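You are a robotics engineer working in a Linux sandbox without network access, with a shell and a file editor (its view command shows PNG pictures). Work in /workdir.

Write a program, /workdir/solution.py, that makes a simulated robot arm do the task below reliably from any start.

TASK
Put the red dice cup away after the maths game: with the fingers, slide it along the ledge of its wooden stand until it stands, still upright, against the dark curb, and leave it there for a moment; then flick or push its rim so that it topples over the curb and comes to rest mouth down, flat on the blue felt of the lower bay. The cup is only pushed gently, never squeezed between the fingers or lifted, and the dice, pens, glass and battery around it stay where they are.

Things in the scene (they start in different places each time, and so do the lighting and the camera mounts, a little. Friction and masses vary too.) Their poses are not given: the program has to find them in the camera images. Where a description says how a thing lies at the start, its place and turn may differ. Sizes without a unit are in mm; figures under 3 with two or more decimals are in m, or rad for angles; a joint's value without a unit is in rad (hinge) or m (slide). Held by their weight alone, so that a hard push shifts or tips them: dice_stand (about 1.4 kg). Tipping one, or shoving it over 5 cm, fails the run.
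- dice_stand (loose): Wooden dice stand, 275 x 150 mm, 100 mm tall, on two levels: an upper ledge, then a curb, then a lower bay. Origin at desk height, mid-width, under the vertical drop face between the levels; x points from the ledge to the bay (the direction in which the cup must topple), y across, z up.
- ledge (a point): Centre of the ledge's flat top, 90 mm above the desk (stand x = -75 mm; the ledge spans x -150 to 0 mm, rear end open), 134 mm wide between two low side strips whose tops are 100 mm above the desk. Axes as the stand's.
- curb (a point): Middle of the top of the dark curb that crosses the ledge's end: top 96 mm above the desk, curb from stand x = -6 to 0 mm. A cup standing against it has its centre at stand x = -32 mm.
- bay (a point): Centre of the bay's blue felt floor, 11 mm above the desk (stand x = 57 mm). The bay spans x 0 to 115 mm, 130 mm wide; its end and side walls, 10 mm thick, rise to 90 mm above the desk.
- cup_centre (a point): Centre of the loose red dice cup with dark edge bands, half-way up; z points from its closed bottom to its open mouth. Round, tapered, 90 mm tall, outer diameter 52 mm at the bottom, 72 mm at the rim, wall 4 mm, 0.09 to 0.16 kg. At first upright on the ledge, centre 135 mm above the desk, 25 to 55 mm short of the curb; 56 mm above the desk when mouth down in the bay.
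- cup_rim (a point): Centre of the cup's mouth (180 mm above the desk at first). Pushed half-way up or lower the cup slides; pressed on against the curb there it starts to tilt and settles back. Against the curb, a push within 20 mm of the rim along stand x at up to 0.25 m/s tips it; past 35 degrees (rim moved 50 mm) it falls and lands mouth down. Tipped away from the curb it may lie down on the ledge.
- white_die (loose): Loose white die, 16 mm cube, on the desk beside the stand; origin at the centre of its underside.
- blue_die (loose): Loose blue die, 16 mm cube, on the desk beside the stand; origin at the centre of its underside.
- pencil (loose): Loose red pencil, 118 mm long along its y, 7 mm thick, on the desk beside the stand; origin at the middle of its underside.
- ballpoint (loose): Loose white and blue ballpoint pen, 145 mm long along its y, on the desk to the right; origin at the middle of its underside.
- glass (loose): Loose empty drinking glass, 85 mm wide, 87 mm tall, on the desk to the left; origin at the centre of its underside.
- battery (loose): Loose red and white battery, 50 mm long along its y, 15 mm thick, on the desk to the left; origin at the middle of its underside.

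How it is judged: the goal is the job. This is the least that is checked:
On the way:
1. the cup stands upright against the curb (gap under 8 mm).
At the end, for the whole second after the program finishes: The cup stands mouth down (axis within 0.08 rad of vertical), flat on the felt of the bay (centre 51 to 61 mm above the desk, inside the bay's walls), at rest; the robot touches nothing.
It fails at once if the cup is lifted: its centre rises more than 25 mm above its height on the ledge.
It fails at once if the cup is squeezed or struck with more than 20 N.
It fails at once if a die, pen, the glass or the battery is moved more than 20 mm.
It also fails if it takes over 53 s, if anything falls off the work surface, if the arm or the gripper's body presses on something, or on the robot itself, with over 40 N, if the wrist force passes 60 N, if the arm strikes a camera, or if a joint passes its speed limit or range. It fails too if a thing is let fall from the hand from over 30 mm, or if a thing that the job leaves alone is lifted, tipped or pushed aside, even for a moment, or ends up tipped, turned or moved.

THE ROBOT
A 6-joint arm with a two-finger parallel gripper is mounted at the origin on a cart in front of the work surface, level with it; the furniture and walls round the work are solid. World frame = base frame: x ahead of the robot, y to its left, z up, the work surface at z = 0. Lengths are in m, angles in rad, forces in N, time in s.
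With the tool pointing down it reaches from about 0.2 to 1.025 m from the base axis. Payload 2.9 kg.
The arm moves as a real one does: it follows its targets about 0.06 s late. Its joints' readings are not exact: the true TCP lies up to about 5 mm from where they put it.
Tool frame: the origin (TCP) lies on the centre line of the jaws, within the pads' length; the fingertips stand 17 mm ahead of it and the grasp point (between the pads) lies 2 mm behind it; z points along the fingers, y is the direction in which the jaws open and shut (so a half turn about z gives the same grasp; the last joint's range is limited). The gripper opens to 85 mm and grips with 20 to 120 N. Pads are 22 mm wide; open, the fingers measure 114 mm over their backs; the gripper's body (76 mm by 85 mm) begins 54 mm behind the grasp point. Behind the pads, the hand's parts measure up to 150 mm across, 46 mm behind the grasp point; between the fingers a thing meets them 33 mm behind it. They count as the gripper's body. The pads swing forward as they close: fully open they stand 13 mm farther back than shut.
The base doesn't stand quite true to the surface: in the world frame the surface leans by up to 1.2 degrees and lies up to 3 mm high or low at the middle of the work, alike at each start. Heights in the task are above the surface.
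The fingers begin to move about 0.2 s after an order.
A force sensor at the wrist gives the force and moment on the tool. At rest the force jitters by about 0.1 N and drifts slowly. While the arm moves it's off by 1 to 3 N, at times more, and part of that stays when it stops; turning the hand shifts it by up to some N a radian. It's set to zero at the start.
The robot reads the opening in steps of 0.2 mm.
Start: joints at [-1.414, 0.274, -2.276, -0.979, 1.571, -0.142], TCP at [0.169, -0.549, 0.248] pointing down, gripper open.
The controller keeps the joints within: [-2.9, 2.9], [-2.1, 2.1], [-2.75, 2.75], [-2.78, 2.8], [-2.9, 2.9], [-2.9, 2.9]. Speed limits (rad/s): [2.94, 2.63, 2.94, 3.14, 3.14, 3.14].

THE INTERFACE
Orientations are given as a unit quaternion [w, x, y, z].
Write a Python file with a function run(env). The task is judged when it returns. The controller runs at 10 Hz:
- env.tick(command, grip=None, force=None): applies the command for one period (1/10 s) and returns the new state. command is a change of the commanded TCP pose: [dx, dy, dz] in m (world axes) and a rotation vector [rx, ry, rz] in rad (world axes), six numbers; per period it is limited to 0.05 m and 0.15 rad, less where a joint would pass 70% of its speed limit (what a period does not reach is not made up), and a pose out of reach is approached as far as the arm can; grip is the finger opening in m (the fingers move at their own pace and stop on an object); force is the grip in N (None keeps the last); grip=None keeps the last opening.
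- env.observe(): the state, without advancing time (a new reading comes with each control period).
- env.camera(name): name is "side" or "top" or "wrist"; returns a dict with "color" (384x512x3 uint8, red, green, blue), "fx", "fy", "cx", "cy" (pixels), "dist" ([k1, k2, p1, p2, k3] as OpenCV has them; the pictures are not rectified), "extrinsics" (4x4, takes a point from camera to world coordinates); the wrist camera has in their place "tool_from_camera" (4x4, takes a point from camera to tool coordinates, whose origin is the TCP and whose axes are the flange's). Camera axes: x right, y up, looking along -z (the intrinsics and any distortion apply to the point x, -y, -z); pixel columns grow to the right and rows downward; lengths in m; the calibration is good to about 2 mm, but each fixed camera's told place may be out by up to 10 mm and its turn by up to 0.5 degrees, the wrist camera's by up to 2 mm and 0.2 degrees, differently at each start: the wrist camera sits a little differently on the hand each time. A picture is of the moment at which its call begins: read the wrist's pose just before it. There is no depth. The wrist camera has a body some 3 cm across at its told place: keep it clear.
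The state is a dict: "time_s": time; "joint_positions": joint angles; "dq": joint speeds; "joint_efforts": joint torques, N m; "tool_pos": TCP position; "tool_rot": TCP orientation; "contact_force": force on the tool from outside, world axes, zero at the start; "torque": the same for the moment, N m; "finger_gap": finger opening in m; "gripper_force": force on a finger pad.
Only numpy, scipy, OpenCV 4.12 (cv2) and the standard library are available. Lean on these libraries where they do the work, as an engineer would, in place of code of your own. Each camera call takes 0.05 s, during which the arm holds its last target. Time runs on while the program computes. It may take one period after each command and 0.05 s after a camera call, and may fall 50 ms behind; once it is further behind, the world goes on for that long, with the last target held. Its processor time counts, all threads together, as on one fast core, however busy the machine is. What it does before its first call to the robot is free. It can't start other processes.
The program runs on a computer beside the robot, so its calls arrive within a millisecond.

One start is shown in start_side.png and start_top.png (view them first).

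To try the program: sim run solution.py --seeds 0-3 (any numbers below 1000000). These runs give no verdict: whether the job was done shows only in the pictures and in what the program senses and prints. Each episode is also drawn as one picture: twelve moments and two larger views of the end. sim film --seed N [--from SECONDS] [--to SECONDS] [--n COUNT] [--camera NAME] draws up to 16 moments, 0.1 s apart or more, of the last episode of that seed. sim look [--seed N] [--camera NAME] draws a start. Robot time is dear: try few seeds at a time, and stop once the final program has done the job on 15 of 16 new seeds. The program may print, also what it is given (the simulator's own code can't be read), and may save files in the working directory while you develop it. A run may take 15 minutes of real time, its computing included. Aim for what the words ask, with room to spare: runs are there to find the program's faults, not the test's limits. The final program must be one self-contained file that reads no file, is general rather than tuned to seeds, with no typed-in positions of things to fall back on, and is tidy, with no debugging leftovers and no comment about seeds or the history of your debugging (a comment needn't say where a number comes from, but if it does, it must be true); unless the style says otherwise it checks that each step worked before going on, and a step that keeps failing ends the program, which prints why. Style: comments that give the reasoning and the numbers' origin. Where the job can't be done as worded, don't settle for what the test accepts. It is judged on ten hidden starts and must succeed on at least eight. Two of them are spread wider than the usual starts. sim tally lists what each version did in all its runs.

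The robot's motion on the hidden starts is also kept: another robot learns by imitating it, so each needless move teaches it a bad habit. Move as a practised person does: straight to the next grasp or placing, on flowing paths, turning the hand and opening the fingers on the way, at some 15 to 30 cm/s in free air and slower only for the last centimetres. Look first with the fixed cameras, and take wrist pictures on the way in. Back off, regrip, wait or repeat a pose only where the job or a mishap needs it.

View /workdir/start_side.png

View /workdir/start_top.png

```bash
cd /workdir; ls -la; sim --help; sim run --help; sim look --help; nproc; python3 -V
```

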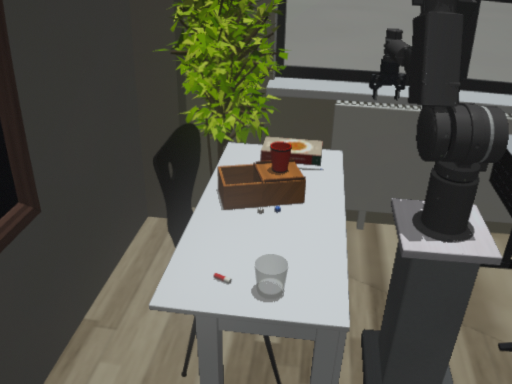

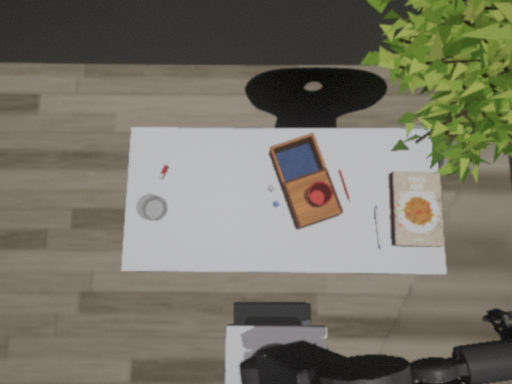

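```text
total 468
drwxr-xr-x  3 agent agent   4096 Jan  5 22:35 .
drwxr-xr-x 23 root  root    4096 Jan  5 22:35 ..
drwxr-xr-x  2 agent agent   4096 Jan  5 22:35 pics
-rw-r--r--  1 agent agent 211459 Jan  1  1970 start_side.png
-rw-r--r--  1 agent agent 253702 Jan  1  1970 start_top.png
usage: sim [-h] {run,look,film,tally} ...

positional arguments:
  {run,look,film,tally}

options:
  -h, --help            show this help message and exit
usage: sim run [-h] [--seeds SEEDS] [--film] program

positional arguments:
  program

options:
  -h, --help     show this help message and exit
  --seeds SEEDS
  --film
usage: sim look [-h] [--seed SEED] [--camera CAMERA]

options:
  -h, --help       show this help message and exit
  --seed SEED
  --camera CAMERA
4
Python 3.13.15
```

```bash
cd /workdir; sim film --help; sim tally; for s in 1 2 3 4 5 6; do sim look --seed $s; done; ls pics
```

```text
usage: sim film [-h] [--seed SEED] [--from START] [--to STOP] [--n N]
                [--camera CAMERA]

options:
  -h, --help       show this help message and exit
  --seed SEED
  --from START
  --to STOP
  --n N
  --camera CAMERA
no runs yet
picture: /workdir/pics/look_1.png
picture: /workdir/pics/look_2.png
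picture: /workdir/pics/look_3.png
picture: /workdir/pics/look_4.png
picture: /workdir/pics/look_5.png
picture: /workdir/pics/look_6.png
look_1.png
look_2.png
look_3.png
look_4.png
look_5.png
look_6.png
```

```bash
cd /workdir; python3 -c "
import cv2,numpy as np
ims=[cv2.imread(f'pics/look_{i}.png') for i in range(1,7)]
print(ims[0].shape)
cv2.imwrite('pics/m.png',np.vstack([np.hstack(ims[i:i+2]) for i in (0,2,4)]))
"
```

View /workdir/pics/m.png

```text
(384, 512, 3)
```

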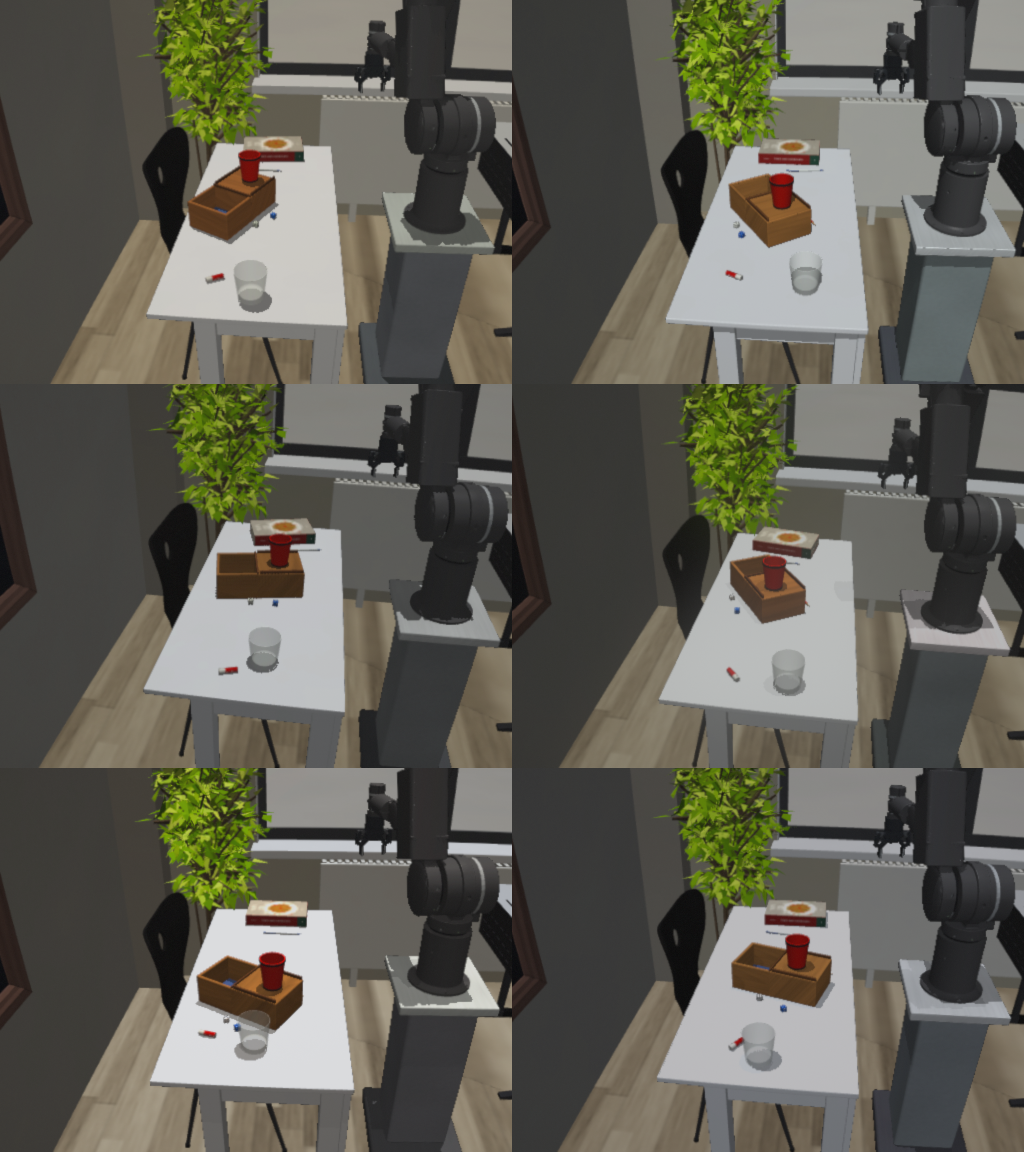

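```bash
cd /workdir; mkdir -p data; for s in 1 2 3 4 5 6; do sim look --seed $s --camera top; done; ls pics
cat > cap.py <<'E'
import pickle,time,numpy as np
def run(env):
    s=env.observe(); d={n:env.camera(n) for n in ('top','side','wrist')}; d['s']=s
    print(s)
    for n in ('top','side','wrist'): print(n,{k:(np.round(v,4)) for k,v in d[n].items() if k!='color'})
    pickle.dump(d,open('data/cap_%d.pkl'%int(d['top']['color'].astype(int).sum()%100000),'wb'))
E
sim run cap.py --seeds 1; ls data pics
```

```text
picture: /workdir/pics/look_7.png
picture: /workdir/pics/look_8.png
picture: /workdir/pics/look_9.png
picture: /workdir/pics/look_10.png
picture: /workdir/pics/look_11.png
picture: /workdir/pics/look_12.png
look_1.png
look_10.png
look_11.png
look_12.png
look_2.png
look_3.png
look_4.png
look_5.png
look_6.png
look_7.png
look_8.png
look_9.png
m.png
seed 1: ran (1.45 s)
  peaks (forces smoothed over 0.04 s; joint_speed as a share of its limit): {'wrist_N': 0.01, 'joint_speed': 0.0}
  printed:
    {'time_s': 0.0, 'joint_positions': array([-1.41430245,  0.27429757, -2.27618819, -0.97847343,  1.57080154,
           -0.14229682]), 'dq': array([-0.0006214 ,  0.00066309, -0.00280213, -0.00036456,  0.00361199,
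            0.00269435]), 'joint_efforts': array([ 2.06772013e-01, -3.99750255e+01,  2.00270496e+01, -6.34969867e+00,
            5.58788685e-03,  3.33508115e-03]), 'tool_pos': array([ 0.16917851, -0.54916125,  0.24779068]), 'tool_rot': array([-4.28715489e-04,  8.04476296e-01, -5.93984444e-01, -4.31131055e-04]), 'contact_force': array([0., 0., 0.]), 'torque': array([0.00799187, 0.0053276 , 0.00301142]), 'gripper_force': 0.0, 'finger_gap': 0.08532}
    top {'fx': np.float64(428.3525), 'fy': np.float64(428.3525), 'cx': np.float64(257.172), 'cy': np.float64(181.968), 'dist': array([0.0443, 0.    , 0.    , 0.    , 0.    ]), 'extrinsics': array([[-1.8900e-02,  9.8680e-01, -1.6070e-01,  3.3690e-01],
           [-9.9980e-01, -1.8700e-02,  2.9000e-03,  6.1400e-02],
           [-1.0000e-04,  1.6070e-01,  9.8700e-01,  1.4097e+00],
           [ 0.0000e+00,  0.0000e+00,  0.0000e+00,  1.0000e+00]])}
    side {'fx': np.float64(486.8488), 'fy': np.float64(486.8488), 'cx': np.float64(260.5971), 'cy': np.float64(184.818), 'dist': array([-0.1361,  0.    ,  0.    ,  0.    ,  0.    ]), 'extrinsics': array([[-9.9650e-01,  4.0300e-02, -7.3600e-02,  4.4740e-01],
           [-8.3900e-02, -4.7430e-01,  8.7640e-01,  1.3563e+00],
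           [ 4.0000e-04,  8.7940e-01,  4.7600e-01,  8.3200e-01],
           [ 0.0000e+00,  0.0000e+00,  0.0000e+00,  1.0000e+00]])}
    wrist {'fx': np.float64(289.9436), 'fy': np.float64(289.9436), 'cx': np.float64(259.1069), 'cy': np.float64(192.7843), 'dist': array([-0.0524,  0.    ,  0.    ,  0.    ,  0.    ]), 'tool_from_camera': array([[ 4.000e-04,  9.443e-01,  3.291e-01,  8.510e-02],
           [ 1.000e+00, -4.000e-04, -1.000e-04,  9.500e-03],
           [ 1.000e-04,  3.291e-01, -9.443e-01, -1.247e-01],
           [ 0.000e+00,  0.000e+00,  0.000e+00,  1.000e+00]])}
1 run
data:
cap_70191.pkl

pics:
look_1.png
look_10.png
look_11.png
look_12.png
look_2.png
look_3.png
look_4.png
look_5.png
look_6.png
look_7.png
look_8.png
look_9.png
m.png
```

```bash
cd /workdir; python3 -c "
import cv2,numpy as np,pickle
ims=[cv2.imread(f'pics/look_{i}.png') for i in range(7,13)]
d=pickle.load(open('data/cap_70191.pkl','rb'))
ims+= [d['wrist']['color'][...,::-1], cv2.resize(d['top']['color'][100:244,200:392,::-1],(512,384),interpolation=cv2.INTER_CUBIC)]
cv2.imwrite('pics/m.png',np.vstack([np.hstack(ims[i:i+2]) for i in (0,2,4,6)]))
"
```

View /workdir/pics/m.png

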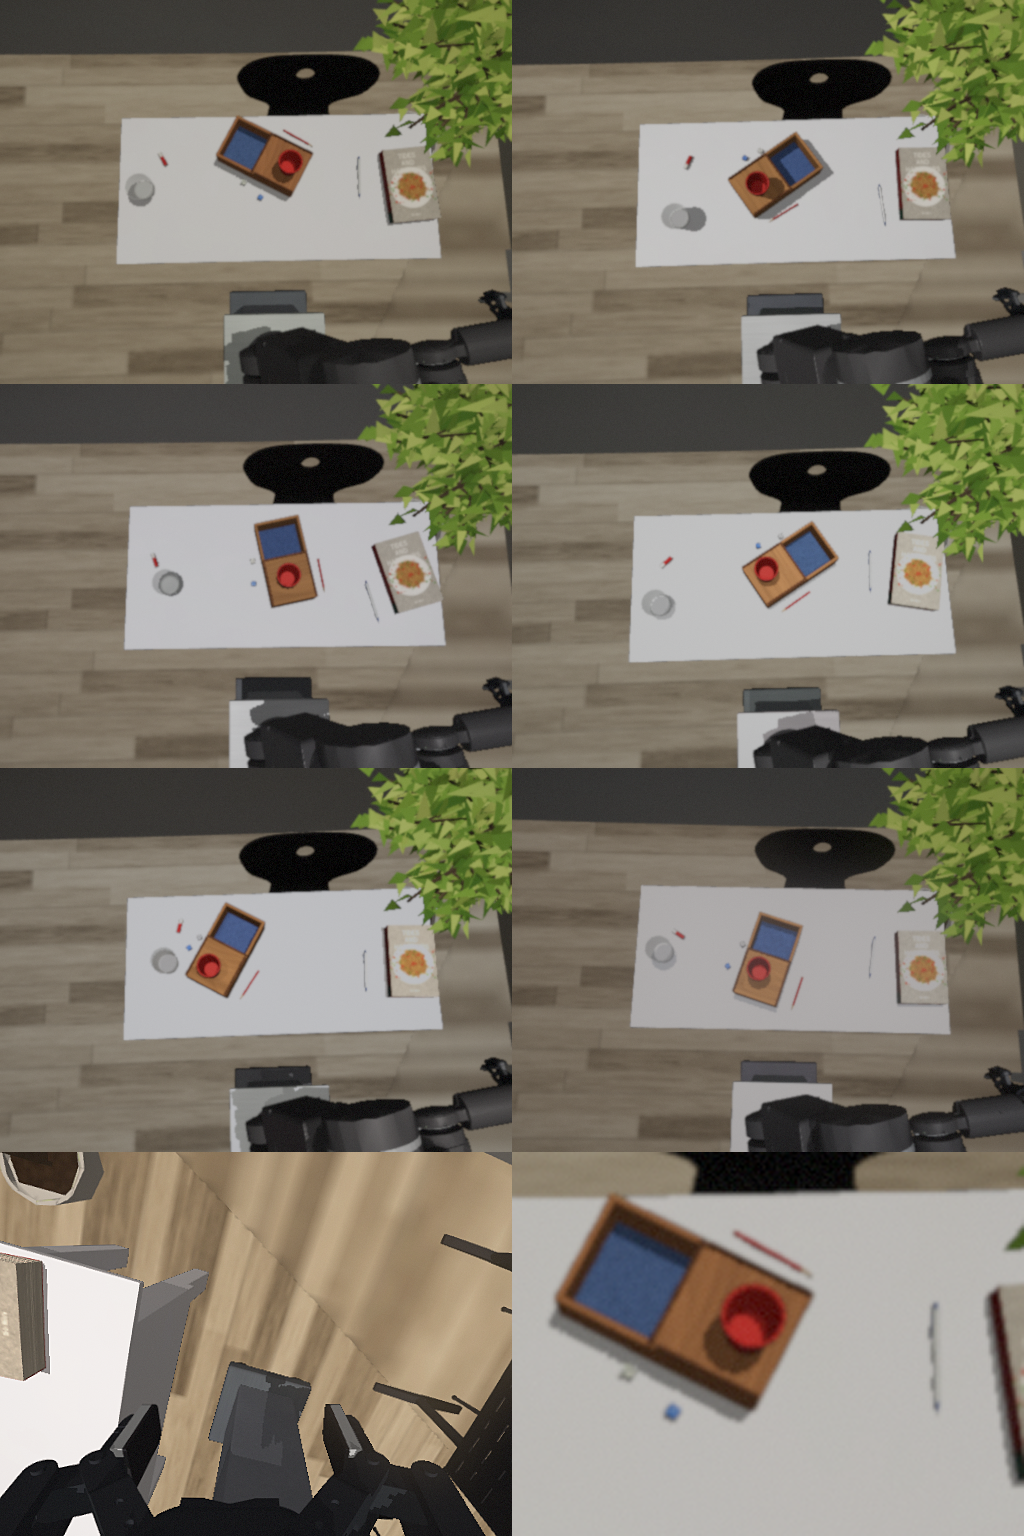

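```bash
cd /workdir; python3 -c "
import cv2,numpy as np
fs=[f'pics/look_{i}.png' for i in range(7,13)]+['start_top.png']
rows=[]
for f in fs:
    im=cv2.imread(f); h=cv2.cvtColor(im,cv2.COLOR_BGR2HSV)
    H,S,V=[h[...,i].astype(int) for i in range(3)]
    blue=(H>100)&(H<125)&(S>70)&(V>25)
    red=((H<5)|(H>170))&(S>110)&(V>30)
    wood=(H>=5)&(H<22)&(S>105)&(V>25)
    o=np.zeros_like(im);o[blue]=(255,0,0);o[red]=(0,0,255);o[wood]=(0,200,200)
    r=np.s_[100:260,160:460]
    print(f,[np.median(h[r][m[r]],0) for m in (blue,red,wood)],np.median(h[80:110,100:200].reshape(-1,3),0))
    rows.append(np.hstack([im[r],o[r],cv2.cvtColor(h[r][...,1],cv2.COLOR_GRAY2BGR)]))
cv2.imwrite('pics/m.png',cv2.resize(np.vstack(rows),None,fx=1.5,fy=1.5))
"
```

View /workdir/pics/m.png

```text
pics/look_7.png [array([109., 114., 112.]), array([  1. , 197. ,  96.5]), array([ 13., 152., 131.])] [ 19.  56. 143.]
pics/look_8.png [array([111., 122., 117.]), array([  1., 196.,  93.]), array([ 14., 145., 139.])] [ 19.  51. 146.]
pics/look_9.png [array([111., 123., 110.]), array([  1. , 182. , 120.5]), array([ 14., 139., 137.])] [ 18.  46. 141.]
pics/look_10.png [array([109., 115., 135.]), array([  1., 185., 135.]), array([ 14., 136., 169.])] [ 20.  45. 139.]
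pics/look_11.png [array([111., 116., 134.]), array([  1., 184., 128.]), array([ 14., 145., 154.])] [ 19.  41. 136.]
pics/look_12.png [array([111., 100., 129.]), array([  1., 142., 138.]), array([ 14., 118., 152.])] [ 18.  47. 130.]
start_top.png [array([111.,  97., 121.]), array([  2. , 144. , 137.5]), array([ 13., 128., 163.])] [ 20.  40. 137.]
```

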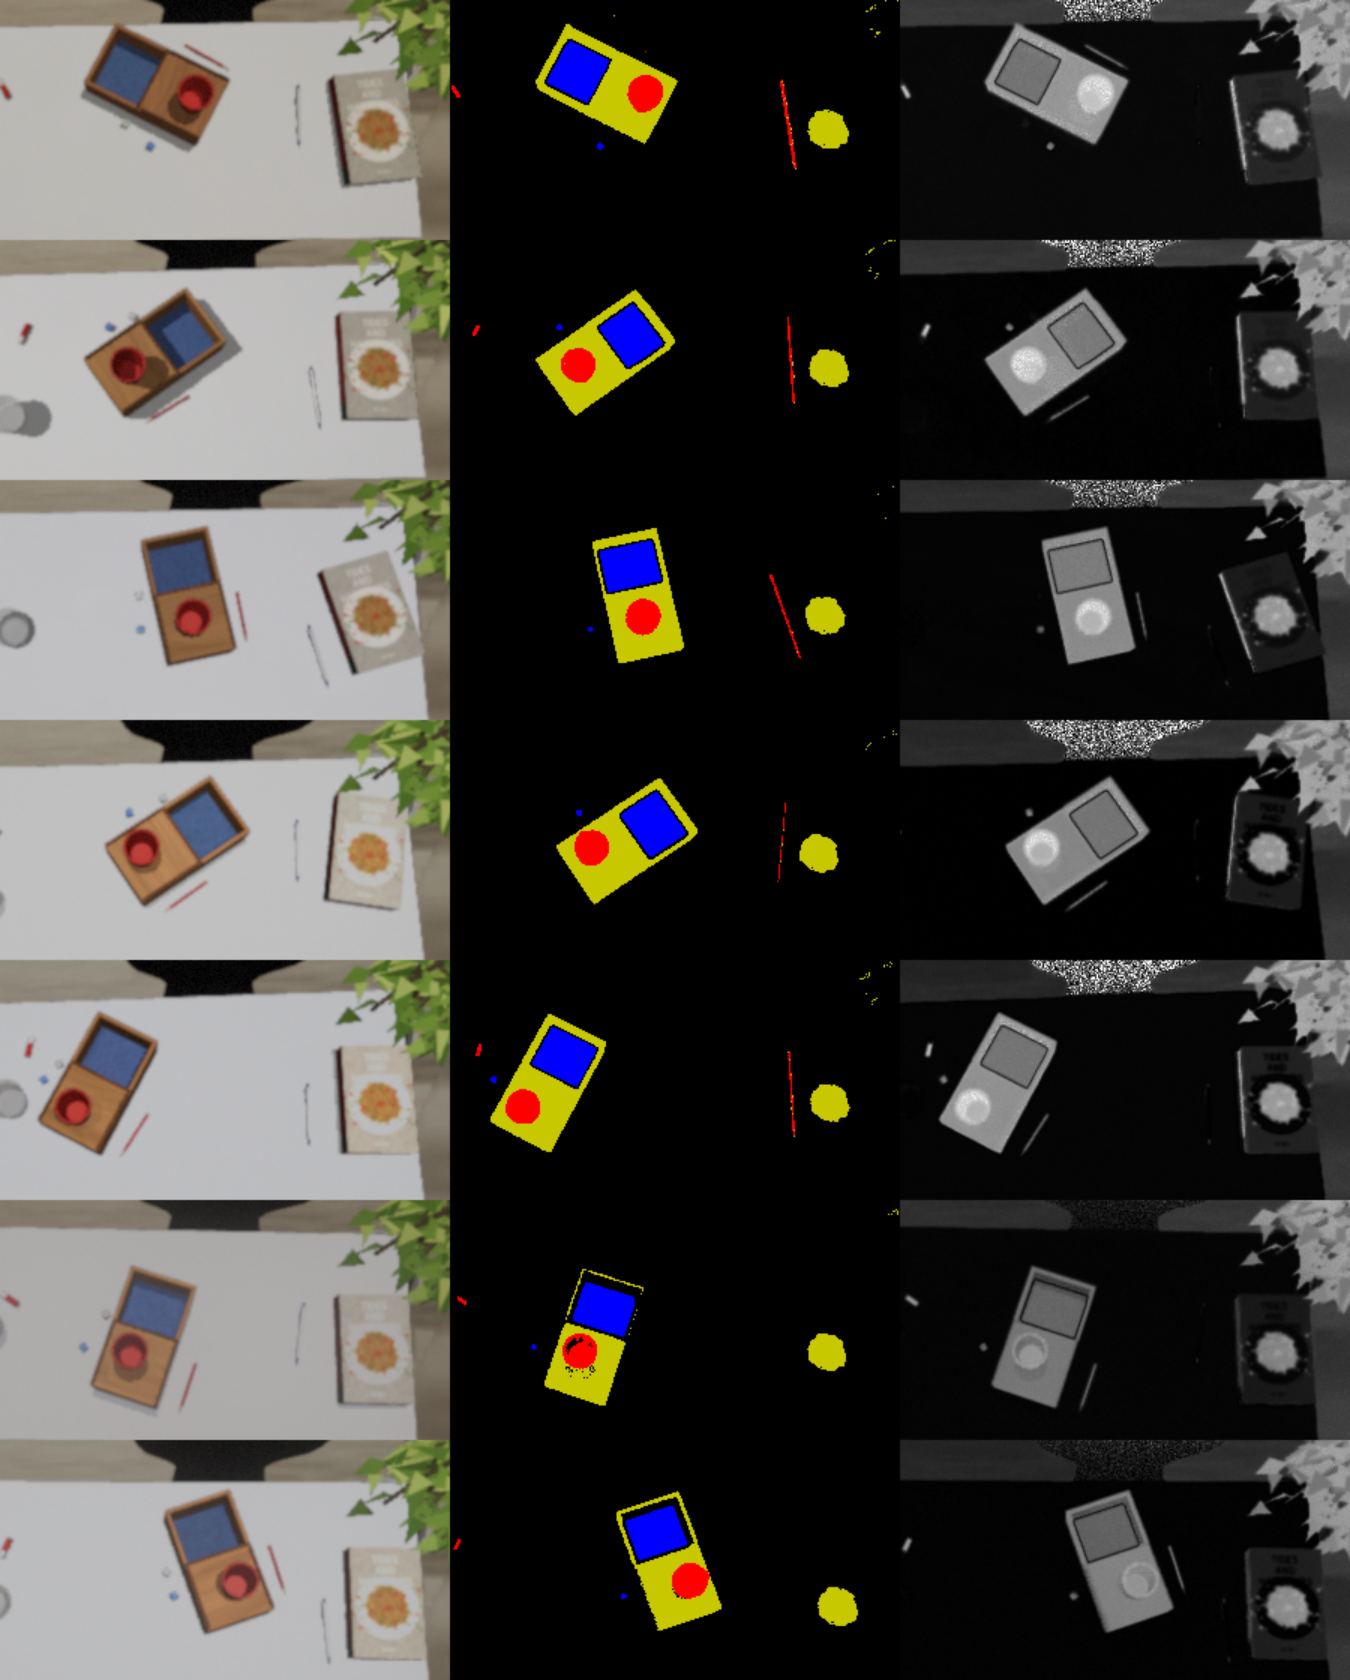

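```bash
cd /workdir; cat > explore.py <<'E'
import pickle,numpy as np,cv2
from scipy.spatial.transform import Rotation as Rot, Slerp
def rot(s): return Rot.from_quat(np.roll(s['tool_rot'],-1))
def back(c,px,z):
    K=np.array([[c['fx'],0,c['cx']],[0,c['fy'],c['cy']],[0,0,1]]);T=c['extrinsics']
    n=cv2.undistortPoints(np.asarray(px,float).reshape(-1,1,2),K,np.array(c['dist'])).reshape(-1,2)
    d=np.c_[n[:,0],-n[:,1],-np.ones(len(n))]@T[:3,:3].T
    return T[:3,3]+d*((z-T[2,3])/d[:,2])[:,None]
def big(m):
    n,l,st,_=cv2.connectedComponentsWithStats(cv2.morphologyEx(m.astype(np.uint8),cv2.MORPH_OPEN,np.ones((5,5))))
    return np.argwhere(l==1+st[1:,4].argmax())[:,::-1]
def run(env):
    s=env.observe(); top=env.camera('top'); side=env.camera('side')
    H,S,V=cv2.split(cv2.cvtColor(top['color'],cv2.COLOR_RGB2HSV))
    felt=back(top,big((H>100)&(H<125)&(S>60)&(V>40)),.011).mean(0)
    cup=back(top,big(((H<6)|(H>170))&(S>80)&(V>40)),.175).mean(0)
    st=back(top,big(((H<18)|(H>100))&(S>65)&(V>35)|(cv2.dilate(((H>100)&(H<125)&(S>60)&(V>60)).astype(np.uint8),np.ones((5,5)))>0)),.08)
    c,wh,a=cv2.minAreaRect((st[:,:2]*1000).astype(np.float32))
    yaw=max(np.radians(a)+np.arange(4)*np.pi/2,key=lambda y:np.array([np.cos(y),np.sin(y),0])@(felt-cup))
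    ex=np.array([np.cos(yaw),np.sin(yaw),0]);print(felt,cup,c,wh,np.degrees(yaw))
    R=Rot.from_euler('z',yaw)*Rot.from_euler('y',-np.radians(30))*Rot.from_euler('x',np.pi)
    p0=s['tool_pos'].copy();R0=rot(s);p1=cup-.085*ex;p1[2]=.24
    log=[];p=p0;Rc=R0;sl=Slerp([0,1],Rot.concatenate([R0,R]))
    N=36
    for i in range(1,N+1):
        u=i/N;u=u*u*(3-2*u);q=p0+(p1-p0)*u;Rq=sl(u)
        s=env.tick(np.r_[q-p,(Rq*Rc.inv()).as_rotvec()],grip=0,force=20);p=q;Rc=Rq
        log.append((s,env.camera('wrist') if i>20 and i%3==0 else None))
    for i in range(4): s=env.tick(np.zeros(6))
    log.append((s,env.camera('wrist')))
    for i in range(10): s=env.tick([0,0,-.0095,0,0,0]);log.append((s,None))
    for i in range(4): s=env.tick(np.zeros(6))
    log.append((s,env.camera('wrist')))
    print(s,p)
    pickle.dump(dict(top=top,side=side,log=log,cup=cup,yaw=yaw,c=np.array(c)/1000),open('data/ex_%d.pkl'%int(np.degrees(yaw)),'wb'))
E
sim run explore.py --seeds 1-2; sim run explore.py --seeds 6; ls data
python3 -c "
import cv2,numpy as np,pickle,glob
rows=[]
for f in sorted(glob.glob('data/ex_*')):
    d=pickle.load(open(f,'rb')); im=[c['color'][...,::-1] for s,c in d['log'] if c]
    rows.append(np.hstack([im[2],im[-2],im[-1]]))
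cv2.imwrite('pics/m.png',np.vstack(rows))"
```

View /workdir/pics/m.png

```text
seed 1: ran (7.2 s)
  peaks (forces smoothed over 0.04 s; joint_speed as a share of its limit): {'wrist_N': 1.89, 'joint_speed': 0.19}
  printed:
    [0.68276193 0.09640505 0.011     ] [ 0.59671255 -0.03885104  0.175     ] (639.7138671875, 37.45808410644531) (273.5201416015625, 161.5789337158203) 61.041133880615234
    {'time_s': 5.85, 'joint_positions': array([-0.53652716,  0.61689328, -2.43274261, -1.45556075,  2.09520794,
           -1.60727053]), 'dq': array([ 0.00302068, -0.02838985, -0.00372661, -0.00825374,  0.00250137,
           -0.00308979]), 'joint_efforts': array([   5.21043138, -103.6301978 ,   -7.86047464,  -12.72404191,
              2.75944112,   -1.62801997]), 'tool_pos': array([ 0.55522969, -0.11307913,  0.14276723]), 'tool_rot': array([-0.13388451,  0.83216493,  0.49009551,  0.22222253]), 'contact_force': array([-1.17698339,  2.2807801 ,  0.57575469]), 'torque': array([-0.30316154,  0.15749533,  0.04369845]), 'gripper_force': 0.0, 'finger_gap': 0.0} [ 0.55555712 -0.11322328  0.24      ]
seed 2: stopped at 5.38 s: the force at the wrist passed 60 N (5.38 s)
  peaks (forces smoothed over 0.04 s; joint_speed as a share of its limit): {'wrist_N': 62.64, 'joint_speed': 0.31}
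  printed:
    [ 0.65408592 -0.02192141  0.011     ] [0.55959446 0.09454878 0.175     ] (606.0109252929688, 36.4737548828125) (156.24217224121094, 276.96051025390625) 303.7035331726074
seed 1 drawn, picture: /workdir/pics/film_3_1.png
seed 2 drawn, picture: /workdir/pics/film_3_2.png
2 run
seed 6: ran (7.2 s)
  peaks (forces smoothed over 0.04 s; joint_speed as a share of its limit): {'wrist_N': 7.56, 'joint_speed': 0.25}
  printed:
    [0.61390545 0.03013544 0.011     ] [0.49370288 0.0779744  0.175     ] (532.052978515625, 53.84532928466797) (147.79014587402344, 257.5372009277344) 343.13417053222656
    {'time_s': 5.85, 'joint_positions': array([-0.03241428,  0.67462941, -2.74645493, -2.25379301,  1.46263185,
            0.24045613]), 'dq': array([ 0.00266365, -0.02292032, -0.00967479,  0.00260646,  0.00043458,
           -0.00050408]), 'joint_efforts': array([ 15.33739217, -87.45366119, -15.47896616, -10.0664344 ,
            -2.40384866,   1.84555013]), 'tool_pos': array([0.48985869, 0.04300748, 0.22935869]), 'tool_rot': array([ 0.03189679,  0.96772012, -0.14379015,  0.204511  ]), 'contact_force': array([-1.35895699, -0.41508463, -0.32923278]), 'torque': array([ 0.10119794,  0.29937983, -0.02698822]), 'gripper_force': 0.0, 'finger_gap': 0.0} [0.412359   0.10263558 0.24      ]
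seed 6 drawn, picture: /workdir/pics/film_4_6.png
1 run
cap_70191.pkl
ex_343.pkl
ex_61.pkl
```

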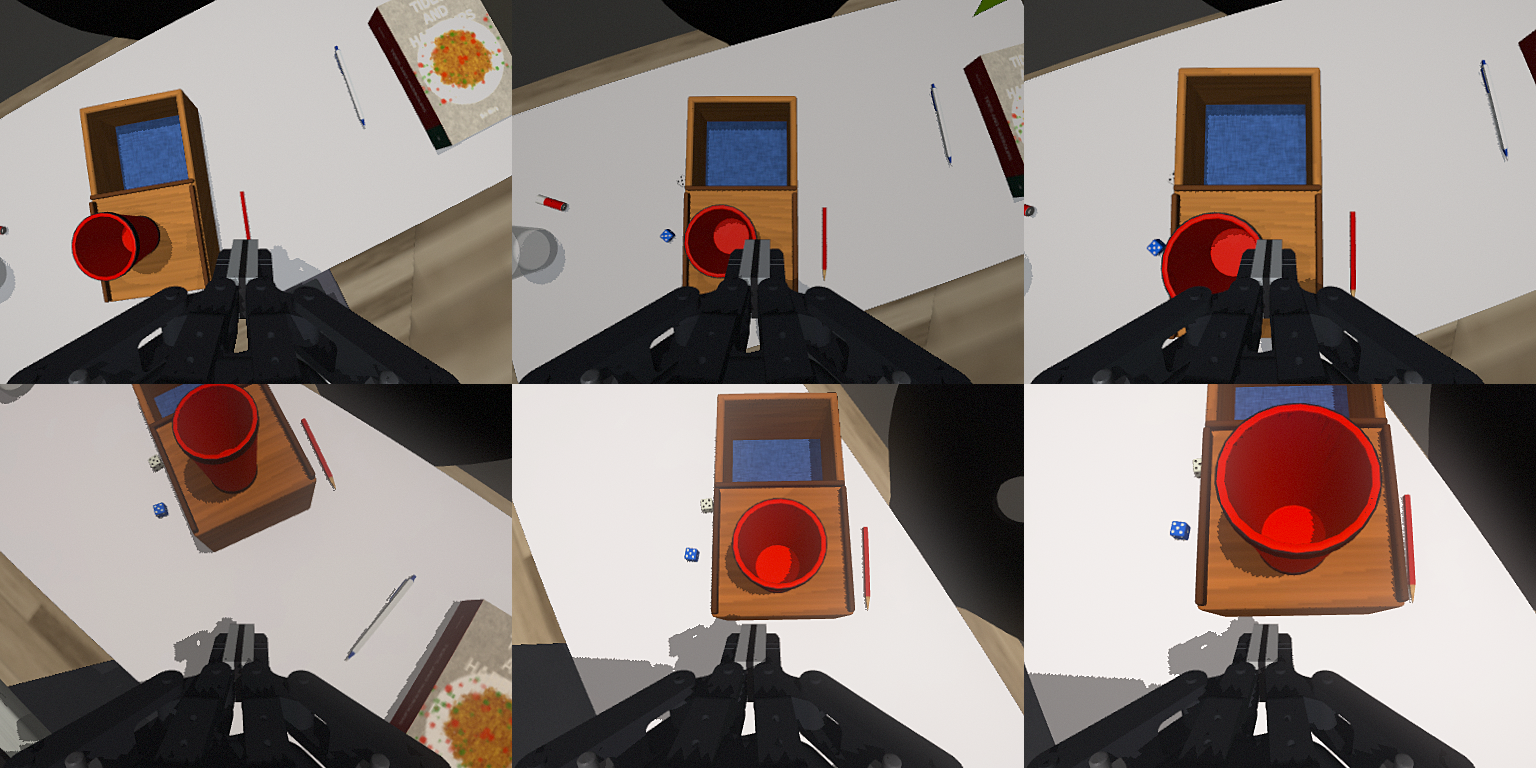

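View /workdir/pics/film_3_2.png

```bash
cd /workdir; cat > kin.py <<'E'
import pickle,glob,numpy as np
from scipy.spatial.transform import Rotation as Rot
import itertools
S=[s for f in glob.glob('data/ex_*') for s,c in pickle.load(open(f,'rb'))['log']]
Q=np.array([s['joint_positions'] for s in S]);P=np.array([s['tool_pos'] for s in S]);R=Rot.from_quat([np.roll(s['tool_rot'],-1) for s in S])
res=[]
E=np.eye(3)
def frames(ax):
    r=Rot.identity(len(Q));o=[]
    for i in range(6): r=r*Rot.from_rotvec(Q[:,i:i+1]*ax[i]);o.append(r)
    return o
A=[s*E[i] for i in range(3) for s in (1,-1)]
for s2,s3,s4 in itertools.product((1,-1),repeat=3):
  for a5 in A:
    for a6 in A:
        ax=[E[2],s2*E[1],s3*E[1],s4*E[1],a5,a6]
        d=frames(ax)[-1].inv()*R;m=d.mean();res.append(((d*m.inv()).magnitude().max(),ax,m))
res.sort(key=lambda r:r[0])
for e,ax,m in res[:3]: print(e,np.array(ax).tolist(),m.as_matrix().round(3))
F=frames(res[0][1])
M=np.concatenate([f.as_matrix() for f in F],2).reshape(-1,18)
cols=[0,1,2,3,5,6,8,9,11,12,13,14,15,16,17]
x=np.linalg.lstsq(M[:,cols],P.ravel(),rcond=1e-5)[0];X=np.zeros(18);X[cols]=x
print(X.reshape(6,3).round(4),np.abs(M@X-P.ravel()).max())
for f in glob.glob('data/ex_*'):
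  for s,c in pickle.load(open(f,'rb'))['log'][::2]: print(round(s['time_s'],2),s['tool_pos'].round(4),s['joint_positions'].round(2),s['contact_force'].round(2),round(s['finger_gap'],4))
E
python3 kin.py
```

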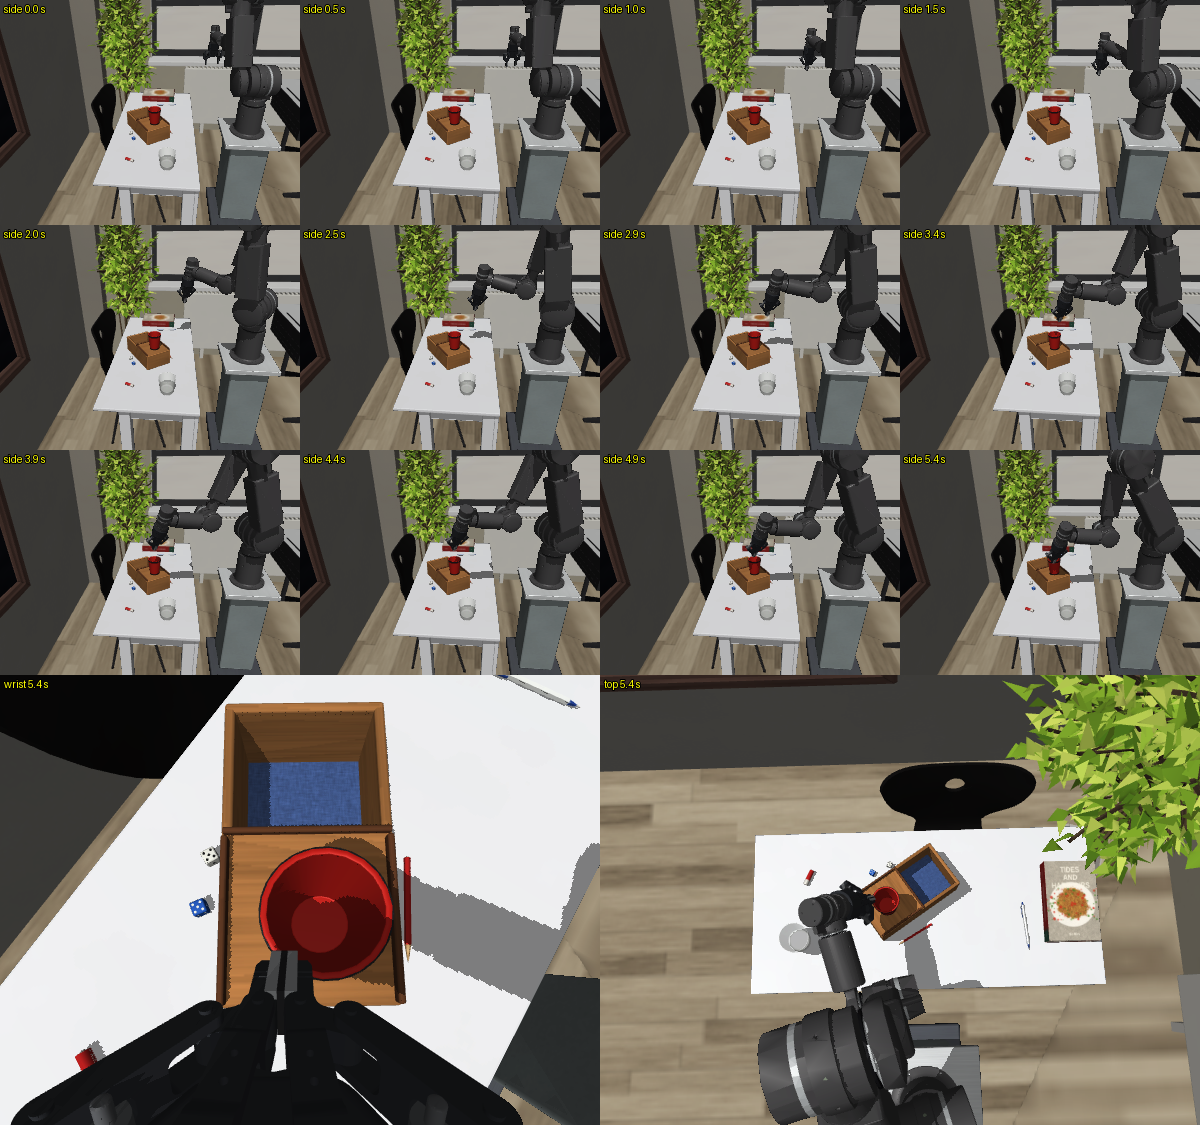

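```text
1.0370338861126152e-15 [[0.0, 0.0, 1.0], [0.0, 1.0, 0.0], [-0.0, -1.0, -0.0], [0.0, 1.0, 0.0], [0.0, 0.0, 1.0], [-0.0, -1.0, -0.0]] [[ 0. -1.  0.]
 [-0. -0. -1.]
 [ 1.  0. -0.]]
0.4671779501239822 [[0.0, 0.0, 1.0], [-0.0, -1.0, -0.0], [0.0, 1.0, 0.0], [-0.0, -1.0, -0.0], [0.0, 1.0, 0.0], [-0.0, -0.0, -1.0]] [[ 0.899  0.011  0.437]
 [ 0.056 -0.994 -0.091]
 [ 0.434  0.106 -0.895]]
0.4961511942379237 [[0.0, 0.0, 1.0], [-0.0, -1.0, -0.0], [0.0, 1.0, 0.0], [-0.0, -1.0, -0.0], [1.0, 0.0, 0.0], [-1.0, -0.0, -0.0]] [[ 0.41  -0.065 -0.91 ]
 [-0.895  0.162 -0.415]
 [ 0.174  0.985  0.008]]
[[-0.      0.0815  0.3215]
 [ 0.      0.      0.458 ]
 [ 0.      0.      0.3667]
 [ 0.      0.      0.1203]
 [-0.     -0.105   0.1203]
 [-0.     -0.1049  0.    ]] 8.326672684688674e-16
0.2 [ 0.1692 -0.5492  0.2478] [-1.41  0.27 -2.28 -0.98  1.57 -0.14] [ 0.04 -0.06 -0.11] 0.0853
0.4 [ 0.1705 -0.5426  0.2463] [-1.41  0.27 -2.3  -1.    1.57 -0.15] [-0.13 -0.46 -0.18] 0.0732
0.6 [ 0.1788 -0.5219  0.247 ] [-1.39  0.24 -2.35 -1.04  1.58 -0.16] [ 0.29 -0.02  0.33] 0.0438
0.8 [ 0.1895 -0.4942  0.2475] [-1.37  0.21 -2.42 -1.1   1.6  -0.18] [-0.98 -0.57  0.64] 0.0123
1.0 [ 0.2027 -0.4586  0.2471] [-1.34  0.18 -2.52 -1.19  1.61 -0.19] [-0.34  0.38  0.35] 0.0
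1.2 [ 0.2183 -0.4167  0.2469] [-1.29  0.15 -2.62 -1.29  1.63 -0.21] [0.32 0.16 0.97] 0.0
1.4 [ 0.2359 -0.3697  0.2463] [-1.23  0.13 -2.73 -1.41  1.65 -0.21] [-0.82  0.13 -0.5 ] 0.0
1.6 [ 0.2662 -0.3372  0.2594] [-1.14  0.07 -2.75 -1.4   1.66 -0.21] [-1.6  -0.97  0.44] 0.0
1.8 [ 0.3003 -0.301   0.2798] [-1.03 -0.01 -2.75 -1.34  1.67 -0.17] [-0.35  0.45 -0.03] 0.0
2.0 [ 0.334  -0.2586  0.2961] [-0.9  -0.07 -2.75 -1.31  1.67 -0.13] [-0.18 -0.26 -0.39] 0.0
2.2 [ 0.3654 -0.2112  0.3086] [-0.76 -0.11 -2.75 -1.31  1.66 -0.07] [-1.07  0.16 -1.64] 0.0
2.45 [ 0.393  -0.1643  0.3201] [-0.62 -0.11 -2.75 -1.34  1.64 -0.01] [-1.61 -0.3   0.05] 0.0
2.7 [ 0.4178 -0.1153  0.3272] [-0.48 -0.08 -2.75 -1.41  1.61  0.06] [-1.55 -1.01 -0.59] 0.0
2.9 [ 0.4371 -0.0715  0.3297] [-0.35 -0.03 -2.75 -1.5   1.57  0.11] [-1.55 -0.2  -1.13] 0.0
3.15 [ 0.4506 -0.0329  0.3279] [-0.24  0.04 -2.75 -1.59  1.54  0.16] [-1.05  1.42  0.6 ] 0.0
3.4 [0.4593 0.0007 0.3217] [-0.15  0.1  -2.74 -1.65  1.51  0.19] [-1.78 -0.72 -0.27] 0.0
3.6 [0.4697 0.0237 0.3232] [-0.09  0.14 -2.73 -1.69  1.49  0.22] [-1.22 -0.21 -0.27] 0.0
3.85 [0.4771 0.0375 0.3232] [-0.05  0.16 -2.71 -1.71  1.47  0.23] [-1.43  0.13 -0.76] 0.0
4.4 [0.4793 0.0418 0.3225] [-0.04  0.17 -2.71 -1.72  1.47  0.23] [-1.2  -0.12 -0.34] 0.0
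4.65 [0.4845 0.0416 0.3189] [-0.04  0.23 -2.71 -1.81  1.47  0.24] [-1.29 -0.4   0.75] 0.0
4.85 [0.4834 0.0416 0.2938] [-0.04  0.34 -2.74 -1.93  1.47  0.24] [-1.15 -0.01 -0.53] 0.0
5.05 [0.487  0.0413 0.2754] [-0.04  0.44 -2.74 -2.03  1.46  0.24] [-1.31 -0.44 -0.  ] 0.0
5.25 [0.4907 0.0419 0.2574] [-0.03  0.54 -2.74 -2.12  1.46  0.24] [-1.47 -0.18 -0.68] 0.0
5.45 [0.4926 0.0422 0.2382] [-0.03  0.64 -2.74 -2.23  1.46  0.24] [-0.66 -0.29 -0.09] 0.0
0.2 [ 0.1692 -0.5492  0.2478] [-1.41  0.27 -2.28 -0.98  1.57 -0.14] [-0.04 -0.05 -0.09] 0.0853
0.4 [ 0.1727 -0.5455  0.2466] [-1.41  0.27 -2.28 -0.99  1.58 -0.16] [ 0.07 -0.39  0.63] 0.0732
0.6 [ 0.1849 -0.531   0.2467] [-1.39  0.26 -2.32 -1.01  1.6  -0.21] [ 0.08  0.33 -0.06] 0.0438
0.8 [ 0.2019 -0.5124  0.2473] [-1.37  0.24 -2.35 -1.03  1.63 -0.29] [-0.12 -0.3   0.17] 0.0123
1.0 [ 0.2229 -0.4886  0.2468] [-1.33  0.22 -2.4  -1.06  1.66 -0.37] [ 0.16 -0.1   0.98] 0.0
1.2 [ 0.2477 -0.4604  0.2463] [-1.29  0.2  -2.44 -1.09  1.7  -0.48] [ 0.27  0.56 -0.27] 0.0
1.4 [ 0.2755 -0.4289  0.2458] [-1.23  0.18 -2.48 -1.11  1.75 -0.59] [ 1.03  1.15 -0.2 ] 0.0
1.6 [ 0.3056 -0.3949  0.2452] [-1.17  0.17 -2.52 -1.13  1.8  -0.71] [-0.4   2.58 -0.8 ] 0.0
1.8 [ 0.337  -0.3594  0.2447] [-1.1   0.16 -2.54 -1.15  1.85 -0.82] [-0.54  2.21  1.49] 0.0
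2.0 [ 0.3691 -0.3233  0.2454] [-1.03  0.16 -2.56 -1.17  1.89 -0.94] [ 0.18  1.85 -0.19] 0.0
2.2 [ 0.4013 -0.2874  0.2485] [-0.94  0.16 -2.56 -1.18  1.94 -1.05] [ 0.97  2.63 -0.36] 0.0
2.45 [ 0.4288 -0.2501  0.2439] [-0.87  0.18 -2.56 -1.18  1.98 -1.16] [-0.45  1.1   0.61] 0.0
2.7 [ 0.4592 -0.2176  0.2436] [-0.79  0.21 -2.54 -1.18  2.01 -1.26] [-1.22  0.45  1.25] 0.0
2.9 [ 0.4864 -0.1889  0.2445] [-0.71  0.23 -2.51 -1.18  2.04 -1.36] [-0.97  2.63  0.63] 0.0
3.15 [ 0.5094 -0.1632  0.2432] [-0.65  0.26 -2.47 -1.16  2.06 -1.44] [-0.54  2.37  1.12] 0.0
3.4 [ 0.5296 -0.1414  0.2423] [-0.6   0.28 -2.44 -1.14  2.08 -1.51] [-1.27  1.27  0.76] 0.0
3.6 [ 0.545  -0.1257  0.2414] [-0.56  0.3  -2.41 -1.12  2.09 -1.57] [-0.74  2.16 -0.25] 0.0
3.85 [ 0.5528 -0.1159  0.2403] [-0.54  0.31 -2.39 -1.11  2.09 -1.6 ] [-0.85  2.68  0.18] 0.0
4.4 [ 0.5559 -0.1135  0.2406] [-0.54  0.31 -2.38 -1.11  2.1  -1.61] [-1.27  2.32  0.59] 0.0
4.65 [ 0.559  -0.1153  0.2318] [-0.54  0.35 -2.39 -1.15  2.1  -1.61] [-0.11  1.65  1.47] 0.0
4.85 [ 0.5577 -0.1145  0.2088] [-0.54  0.41 -2.4  -1.23  2.1  -1.61] [-0.66  2.39  0.87] 0.0
5.05 [ 0.558  -0.1147  0.1901] [-0.54  0.47 -2.41 -1.3   2.1  -1.61] [-1.73  2.29  0.71] 0.0
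5.25 [ 0.558  -0.1147  0.1709] [-0.54  0.53 -2.42 -1.37  2.1  -1.61] [-1.18  2.81 -0.14] 0.0
5.45 [ 0.558  -0.1147  0.1517] [-0.54  0.59 -2.43 -1.43  2.1  -1.61] [-0.89  2.28  0.51] 0.0
```

```bash
cd /workdir; mkdir -p looks; time (for s in $(seq 1 60); do f=$(sim look --seed $s --camera top | awk '{print $2}'); mv $f looks/top_$s.png; done)
cat > dist.py <<'E'
import cv2,numpy as np,pickle
from explore import back,big
from scipy.spatial.transform import Rotation as Rot
ref=pickle.load(open('data/cap_70191.pkl','rb'))['top']
def corners(im):
    H,S,V=cv2.split(cv2.cvtColor(im,cv2.COLOR_RGB2HSV))
    m=((S<22)&(V>125)); m[285:]=0
    p=big(m).astype(float)
    return np.array([p[(p@d).argmax()] for d in ([-1,-1],[-1,1],[1,1])])
W=back(ref,corners(ref['color']),0);print(W)
out=[]
for s in range(1,61):
    im=cv2.imread(f'looks/top_{s}.png')[...,::-1].copy()
    A,_=cv2.estimateAffinePartial2D(back(ref,corners(im),0)[:,:2].copy(),W[:,:2].copy(),method=cv2.LMEDS)
    f=lambda p:p[...,:2]@A[:,:2].T+A[:,2]
    H,S,V=cv2.split(cv2.cvtColor(im,cv2.COLOR_RGB2HSV))
    felt=f(back(ref,big((H>100)&(H<125)&(S>60)&(V>40)),.011).mean(0))
    cup=f(back(ref,big(((H<6)|(H>170))&(S>80)&(V>40)),.175).mean(0))
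    st=f(back(ref,big(((H<18)|(H>100))&(S>65)&(V>35)|(cv2.dilate(((H>100)&(H<125)&(S>60)&(V>60)).astype(np.uint8),np.ones((5,5)))>0)),.08))
    c,wh,a=cv2.minAreaRect((st*1000).astype(np.float32))
    yaw=max(np.radians(a)+np.arange(-2,2)*np.pi/2,key=lambda y:np.array([np.cos(y),np.sin(y)])@(felt-cup))
    ex=np.array([np.cos(yaw),np.sin(yaw)]);o=np.array(c)/1000+.0125*ex
    print(s,o.round(3),round(np.degrees(yaw)),'cup r %.3f'%np.hypot(*cup),'rel',np.round([(cup-o)@ex,(cup-o)@[-ex[1],ex[0]]],3),np.round(wh))
    out.append([s,*o,yaw,*cup])
np.save('data/dist.npy',out)
E
python3 dist.py
```

```text
[[ 0.79532942  0.50910213  0.        ]
 [ 0.31104398  0.51287672  0.        ]
 [ 0.31117349 -0.52219681  0.        ]]
1 [0.646 0.048] 61 cup r 0.598 rel [-0.1    0.001] [274. 162.]
2 [0.599 0.041] -57 cup r 0.559 rel [-0.085 -0.004] [153. 272.]
3 [ 0.596 -0.006] 11 cup r 0.523 rel [-0.073  0.009] [271. 146.]
4 [ 0.609 -0.016] -58 cup r 0.578 rel [-0.092  0.017] [150. 271.]
5 [0.601 0.163] -30 cup r 0.569 rel [-0.091  0.009] [151. 270.]
6 [0.537 0.061] -17 cup r 0.497 rel [-0.055  0.012] [148. 257.]
7 [0.55 0.21] -38 cup r 0.534 rel [-0.068 -0.025] [190. 274.]
8 [0.545 0.14 ] 40 cup r 0.498 rel [-0.068  0.008] [270. 143.]
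9 [ 0.588 -0.007] 38 cup r 0.560 rel [-0.049 -0.015] [270. 153.]
10 [ 0.608 -0.077] -47 cup r 0.559 rel [-0.072 -0.002] [148. 274.]
11 [0.572 0.118] -65 cup r 0.556 rel [-0.092 -0.014] [183. 271.]
12 [0.529 0.051] -45 cup r 0.487 rel [-0.087  0.008] [147. 270.]
13 [0.61  0.021] -33 cup r 0.558 rel [-0.073  0.009] [146. 272.]
14 [ 0.534 -0.089] 50 cup r 0.501 rel [-0.088  0.002] [269. 153.]
15 [0.593 0.084] -63 cup r 0.585 rel [-0.054  0.001] [152. 254.]
16 [ 0.529 -0.089] -21 cup r 0.448 rel [-0.095  0.017] [146. 273.]
17 [0.61  0.045] -18 cup r 0.553 rel [-0.061 -0.006] [146. 274.]
18 [ 0.498 -0.049] -57 cup r 0.454 rel [-0.087  0.003] [149. 274.]
19 [0.638 0.037] -60 cup r 0.611 rel [-0.069  0.   ] [156. 275.]
20 [0.455 0.107] 9 cup r 0.385 rel [-0.082 -0.017] [272. 146.]
21 [0.569 0.156] -56 cup r 0.549 rel [-0.087 -0.02 ] [178. 250.]
22 [0.634 0.043] 21 cup r 0.578 rel [-0.06   0.003] [279. 150.]
23 [ 0.644 -0.044] -53 cup r 0.591 rel [-0.091  0.001] [157. 279.]
24 [ 0.5   -0.071] 0 cup r 0.425 rel [-0.082 -0.008] [151. 276.]
25 [ 0.582 -0.148] -19 cup r 0.542 rel [-0.058 -0.005] [145. 274.]
26 [ 0.575 -0.002] 30 cup r 0.515 rel [-0.072 -0.001] [274. 151.]
27 [ 0.635 -0.079] -24 cup r 0.569 rel [-0.077  0.007] [148. 285.]
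28 [0.531 0.231] -65 cup r 0.585 rel [-0.1    0.001] [178. 277.]
29 [ 0.593 -0.043] -32 cup r 0.531 rel [-0.065 -0.013] [145. 273.]
30 [0.65  0.092] 12 cup r 0.574 rel [-0.082  0.006] [277. 147.]
31 [ 0.558 -0.133] -3 cup r 0.499 rel [-0.074  0.008] [153. 278.]
32 [0.613 0.116] -24 cup r 0.572 rel [-0.052 -0.015] [149. 272.]
33 [0.644 0.102] -34 cup r 0.593 rel [-0.074 -0.009] [187. 278.]
34 [0.518 0.064] 21 cup r 0.437 rel [-0.084  0.014] [255. 145.]
35 [0.521 0.073] 62 cup r 0.496 rel [-0.063 -0.004] [253. 147.]
36 [ 0.491 -0.102] -13 cup r 0.449 rel [-0.053 -0.002] [149. 256.]
37 [ 0.54  -0.062] 28 cup r 0.476 rel [-0.081  0.006] [274. 154.]
38 [ 0.581 -0.086] 17 cup r 0.530 rel [-0.069 -0.009] [270. 150.]
39 [0.629 0.042] -27 cup r 0.572 rel [-0.071  0.003] [146. 276.]
40 [0.618 0.056] -63 cup r 0.594 rel [-0.104  0.004] [172. 266.]
41 [0.577 0.02 ] 44 cup r 0.523 rel [-0.082 -0.005] [251. 148.]
42 [0.579 0.073] 27 cup r 0.510 rel [-0.078  0.003] [246. 144.]
43 [ 0.487 -0.066] 47 cup r 0.455 rel [-0.101 -0.017] [273. 153.]
44 [ 0.661 -0.094] 65 cup r 0.633 rel [-0.103  0.012] [279. 174.]
45 [ 0.521 -0.089] 43 cup r 0.492 rel [-0.084 -0.011] [270. 154.]
46 [ 0.546 -0.106] 17 cup r 0.492 rel [-0.086 -0.018] [274. 157.]
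47 [0.632 0.024] -54 cup r 0.603 rel [-0.073  0.009] [152. 272.]
48 [ 0.604 -0.01 ] 27 cup r 0.564 rel [-0.052 -0.009] [273. 152.]
49 [ 0.622 -0.02 ] 17 cup r 0.567 rel [-0.067 -0.021] [275. 150.]
50 [0.611 0.201] 65 cup r 0.605 rel [-0.075 -0.013] [275. 151.]
51 [0.625 0.01 ] -39 cup r 0.569 rel [-0.085  0.009] [149. 274.]
52 [0.552 0.142] -68 cup r 0.546 rel [-0.056 -0.02 ] [180. 274.]
53 [0.576 0.085] 60 cup r 0.539 rel [-0.072  0.003] [268. 152.]
54 [0.654 0.062] 10 cup r 0.574 rel [-0.083  0.003] [277. 147.]
55 [0.54  0.099] -36 cup r 0.498 rel [-0.093  0.011] [153. 278.]
56 [ 0.533 -0.04 ] 31 cup r 0.490 rel [-0.06  -0.005] [271. 152.]
57 [0.52  0.058] -23 cup r 0.445 rel [-0.083 -0.013] [146. 273.]
58 [0.572 0.104] -39 cup r 0.557 rel [-0.057  0.013] [150. 256.]
59 [0.623 0.059] -16 cup r 0.568 rel [-0.057 -0.011] [154. 287.]
60 [ 0.495 -0.028] 67 cup r 0.479 rel [-0.094 -0.006] [269. 149.]

real	1m59.954s
user	0m2.085s
sys	0m0.646s
```

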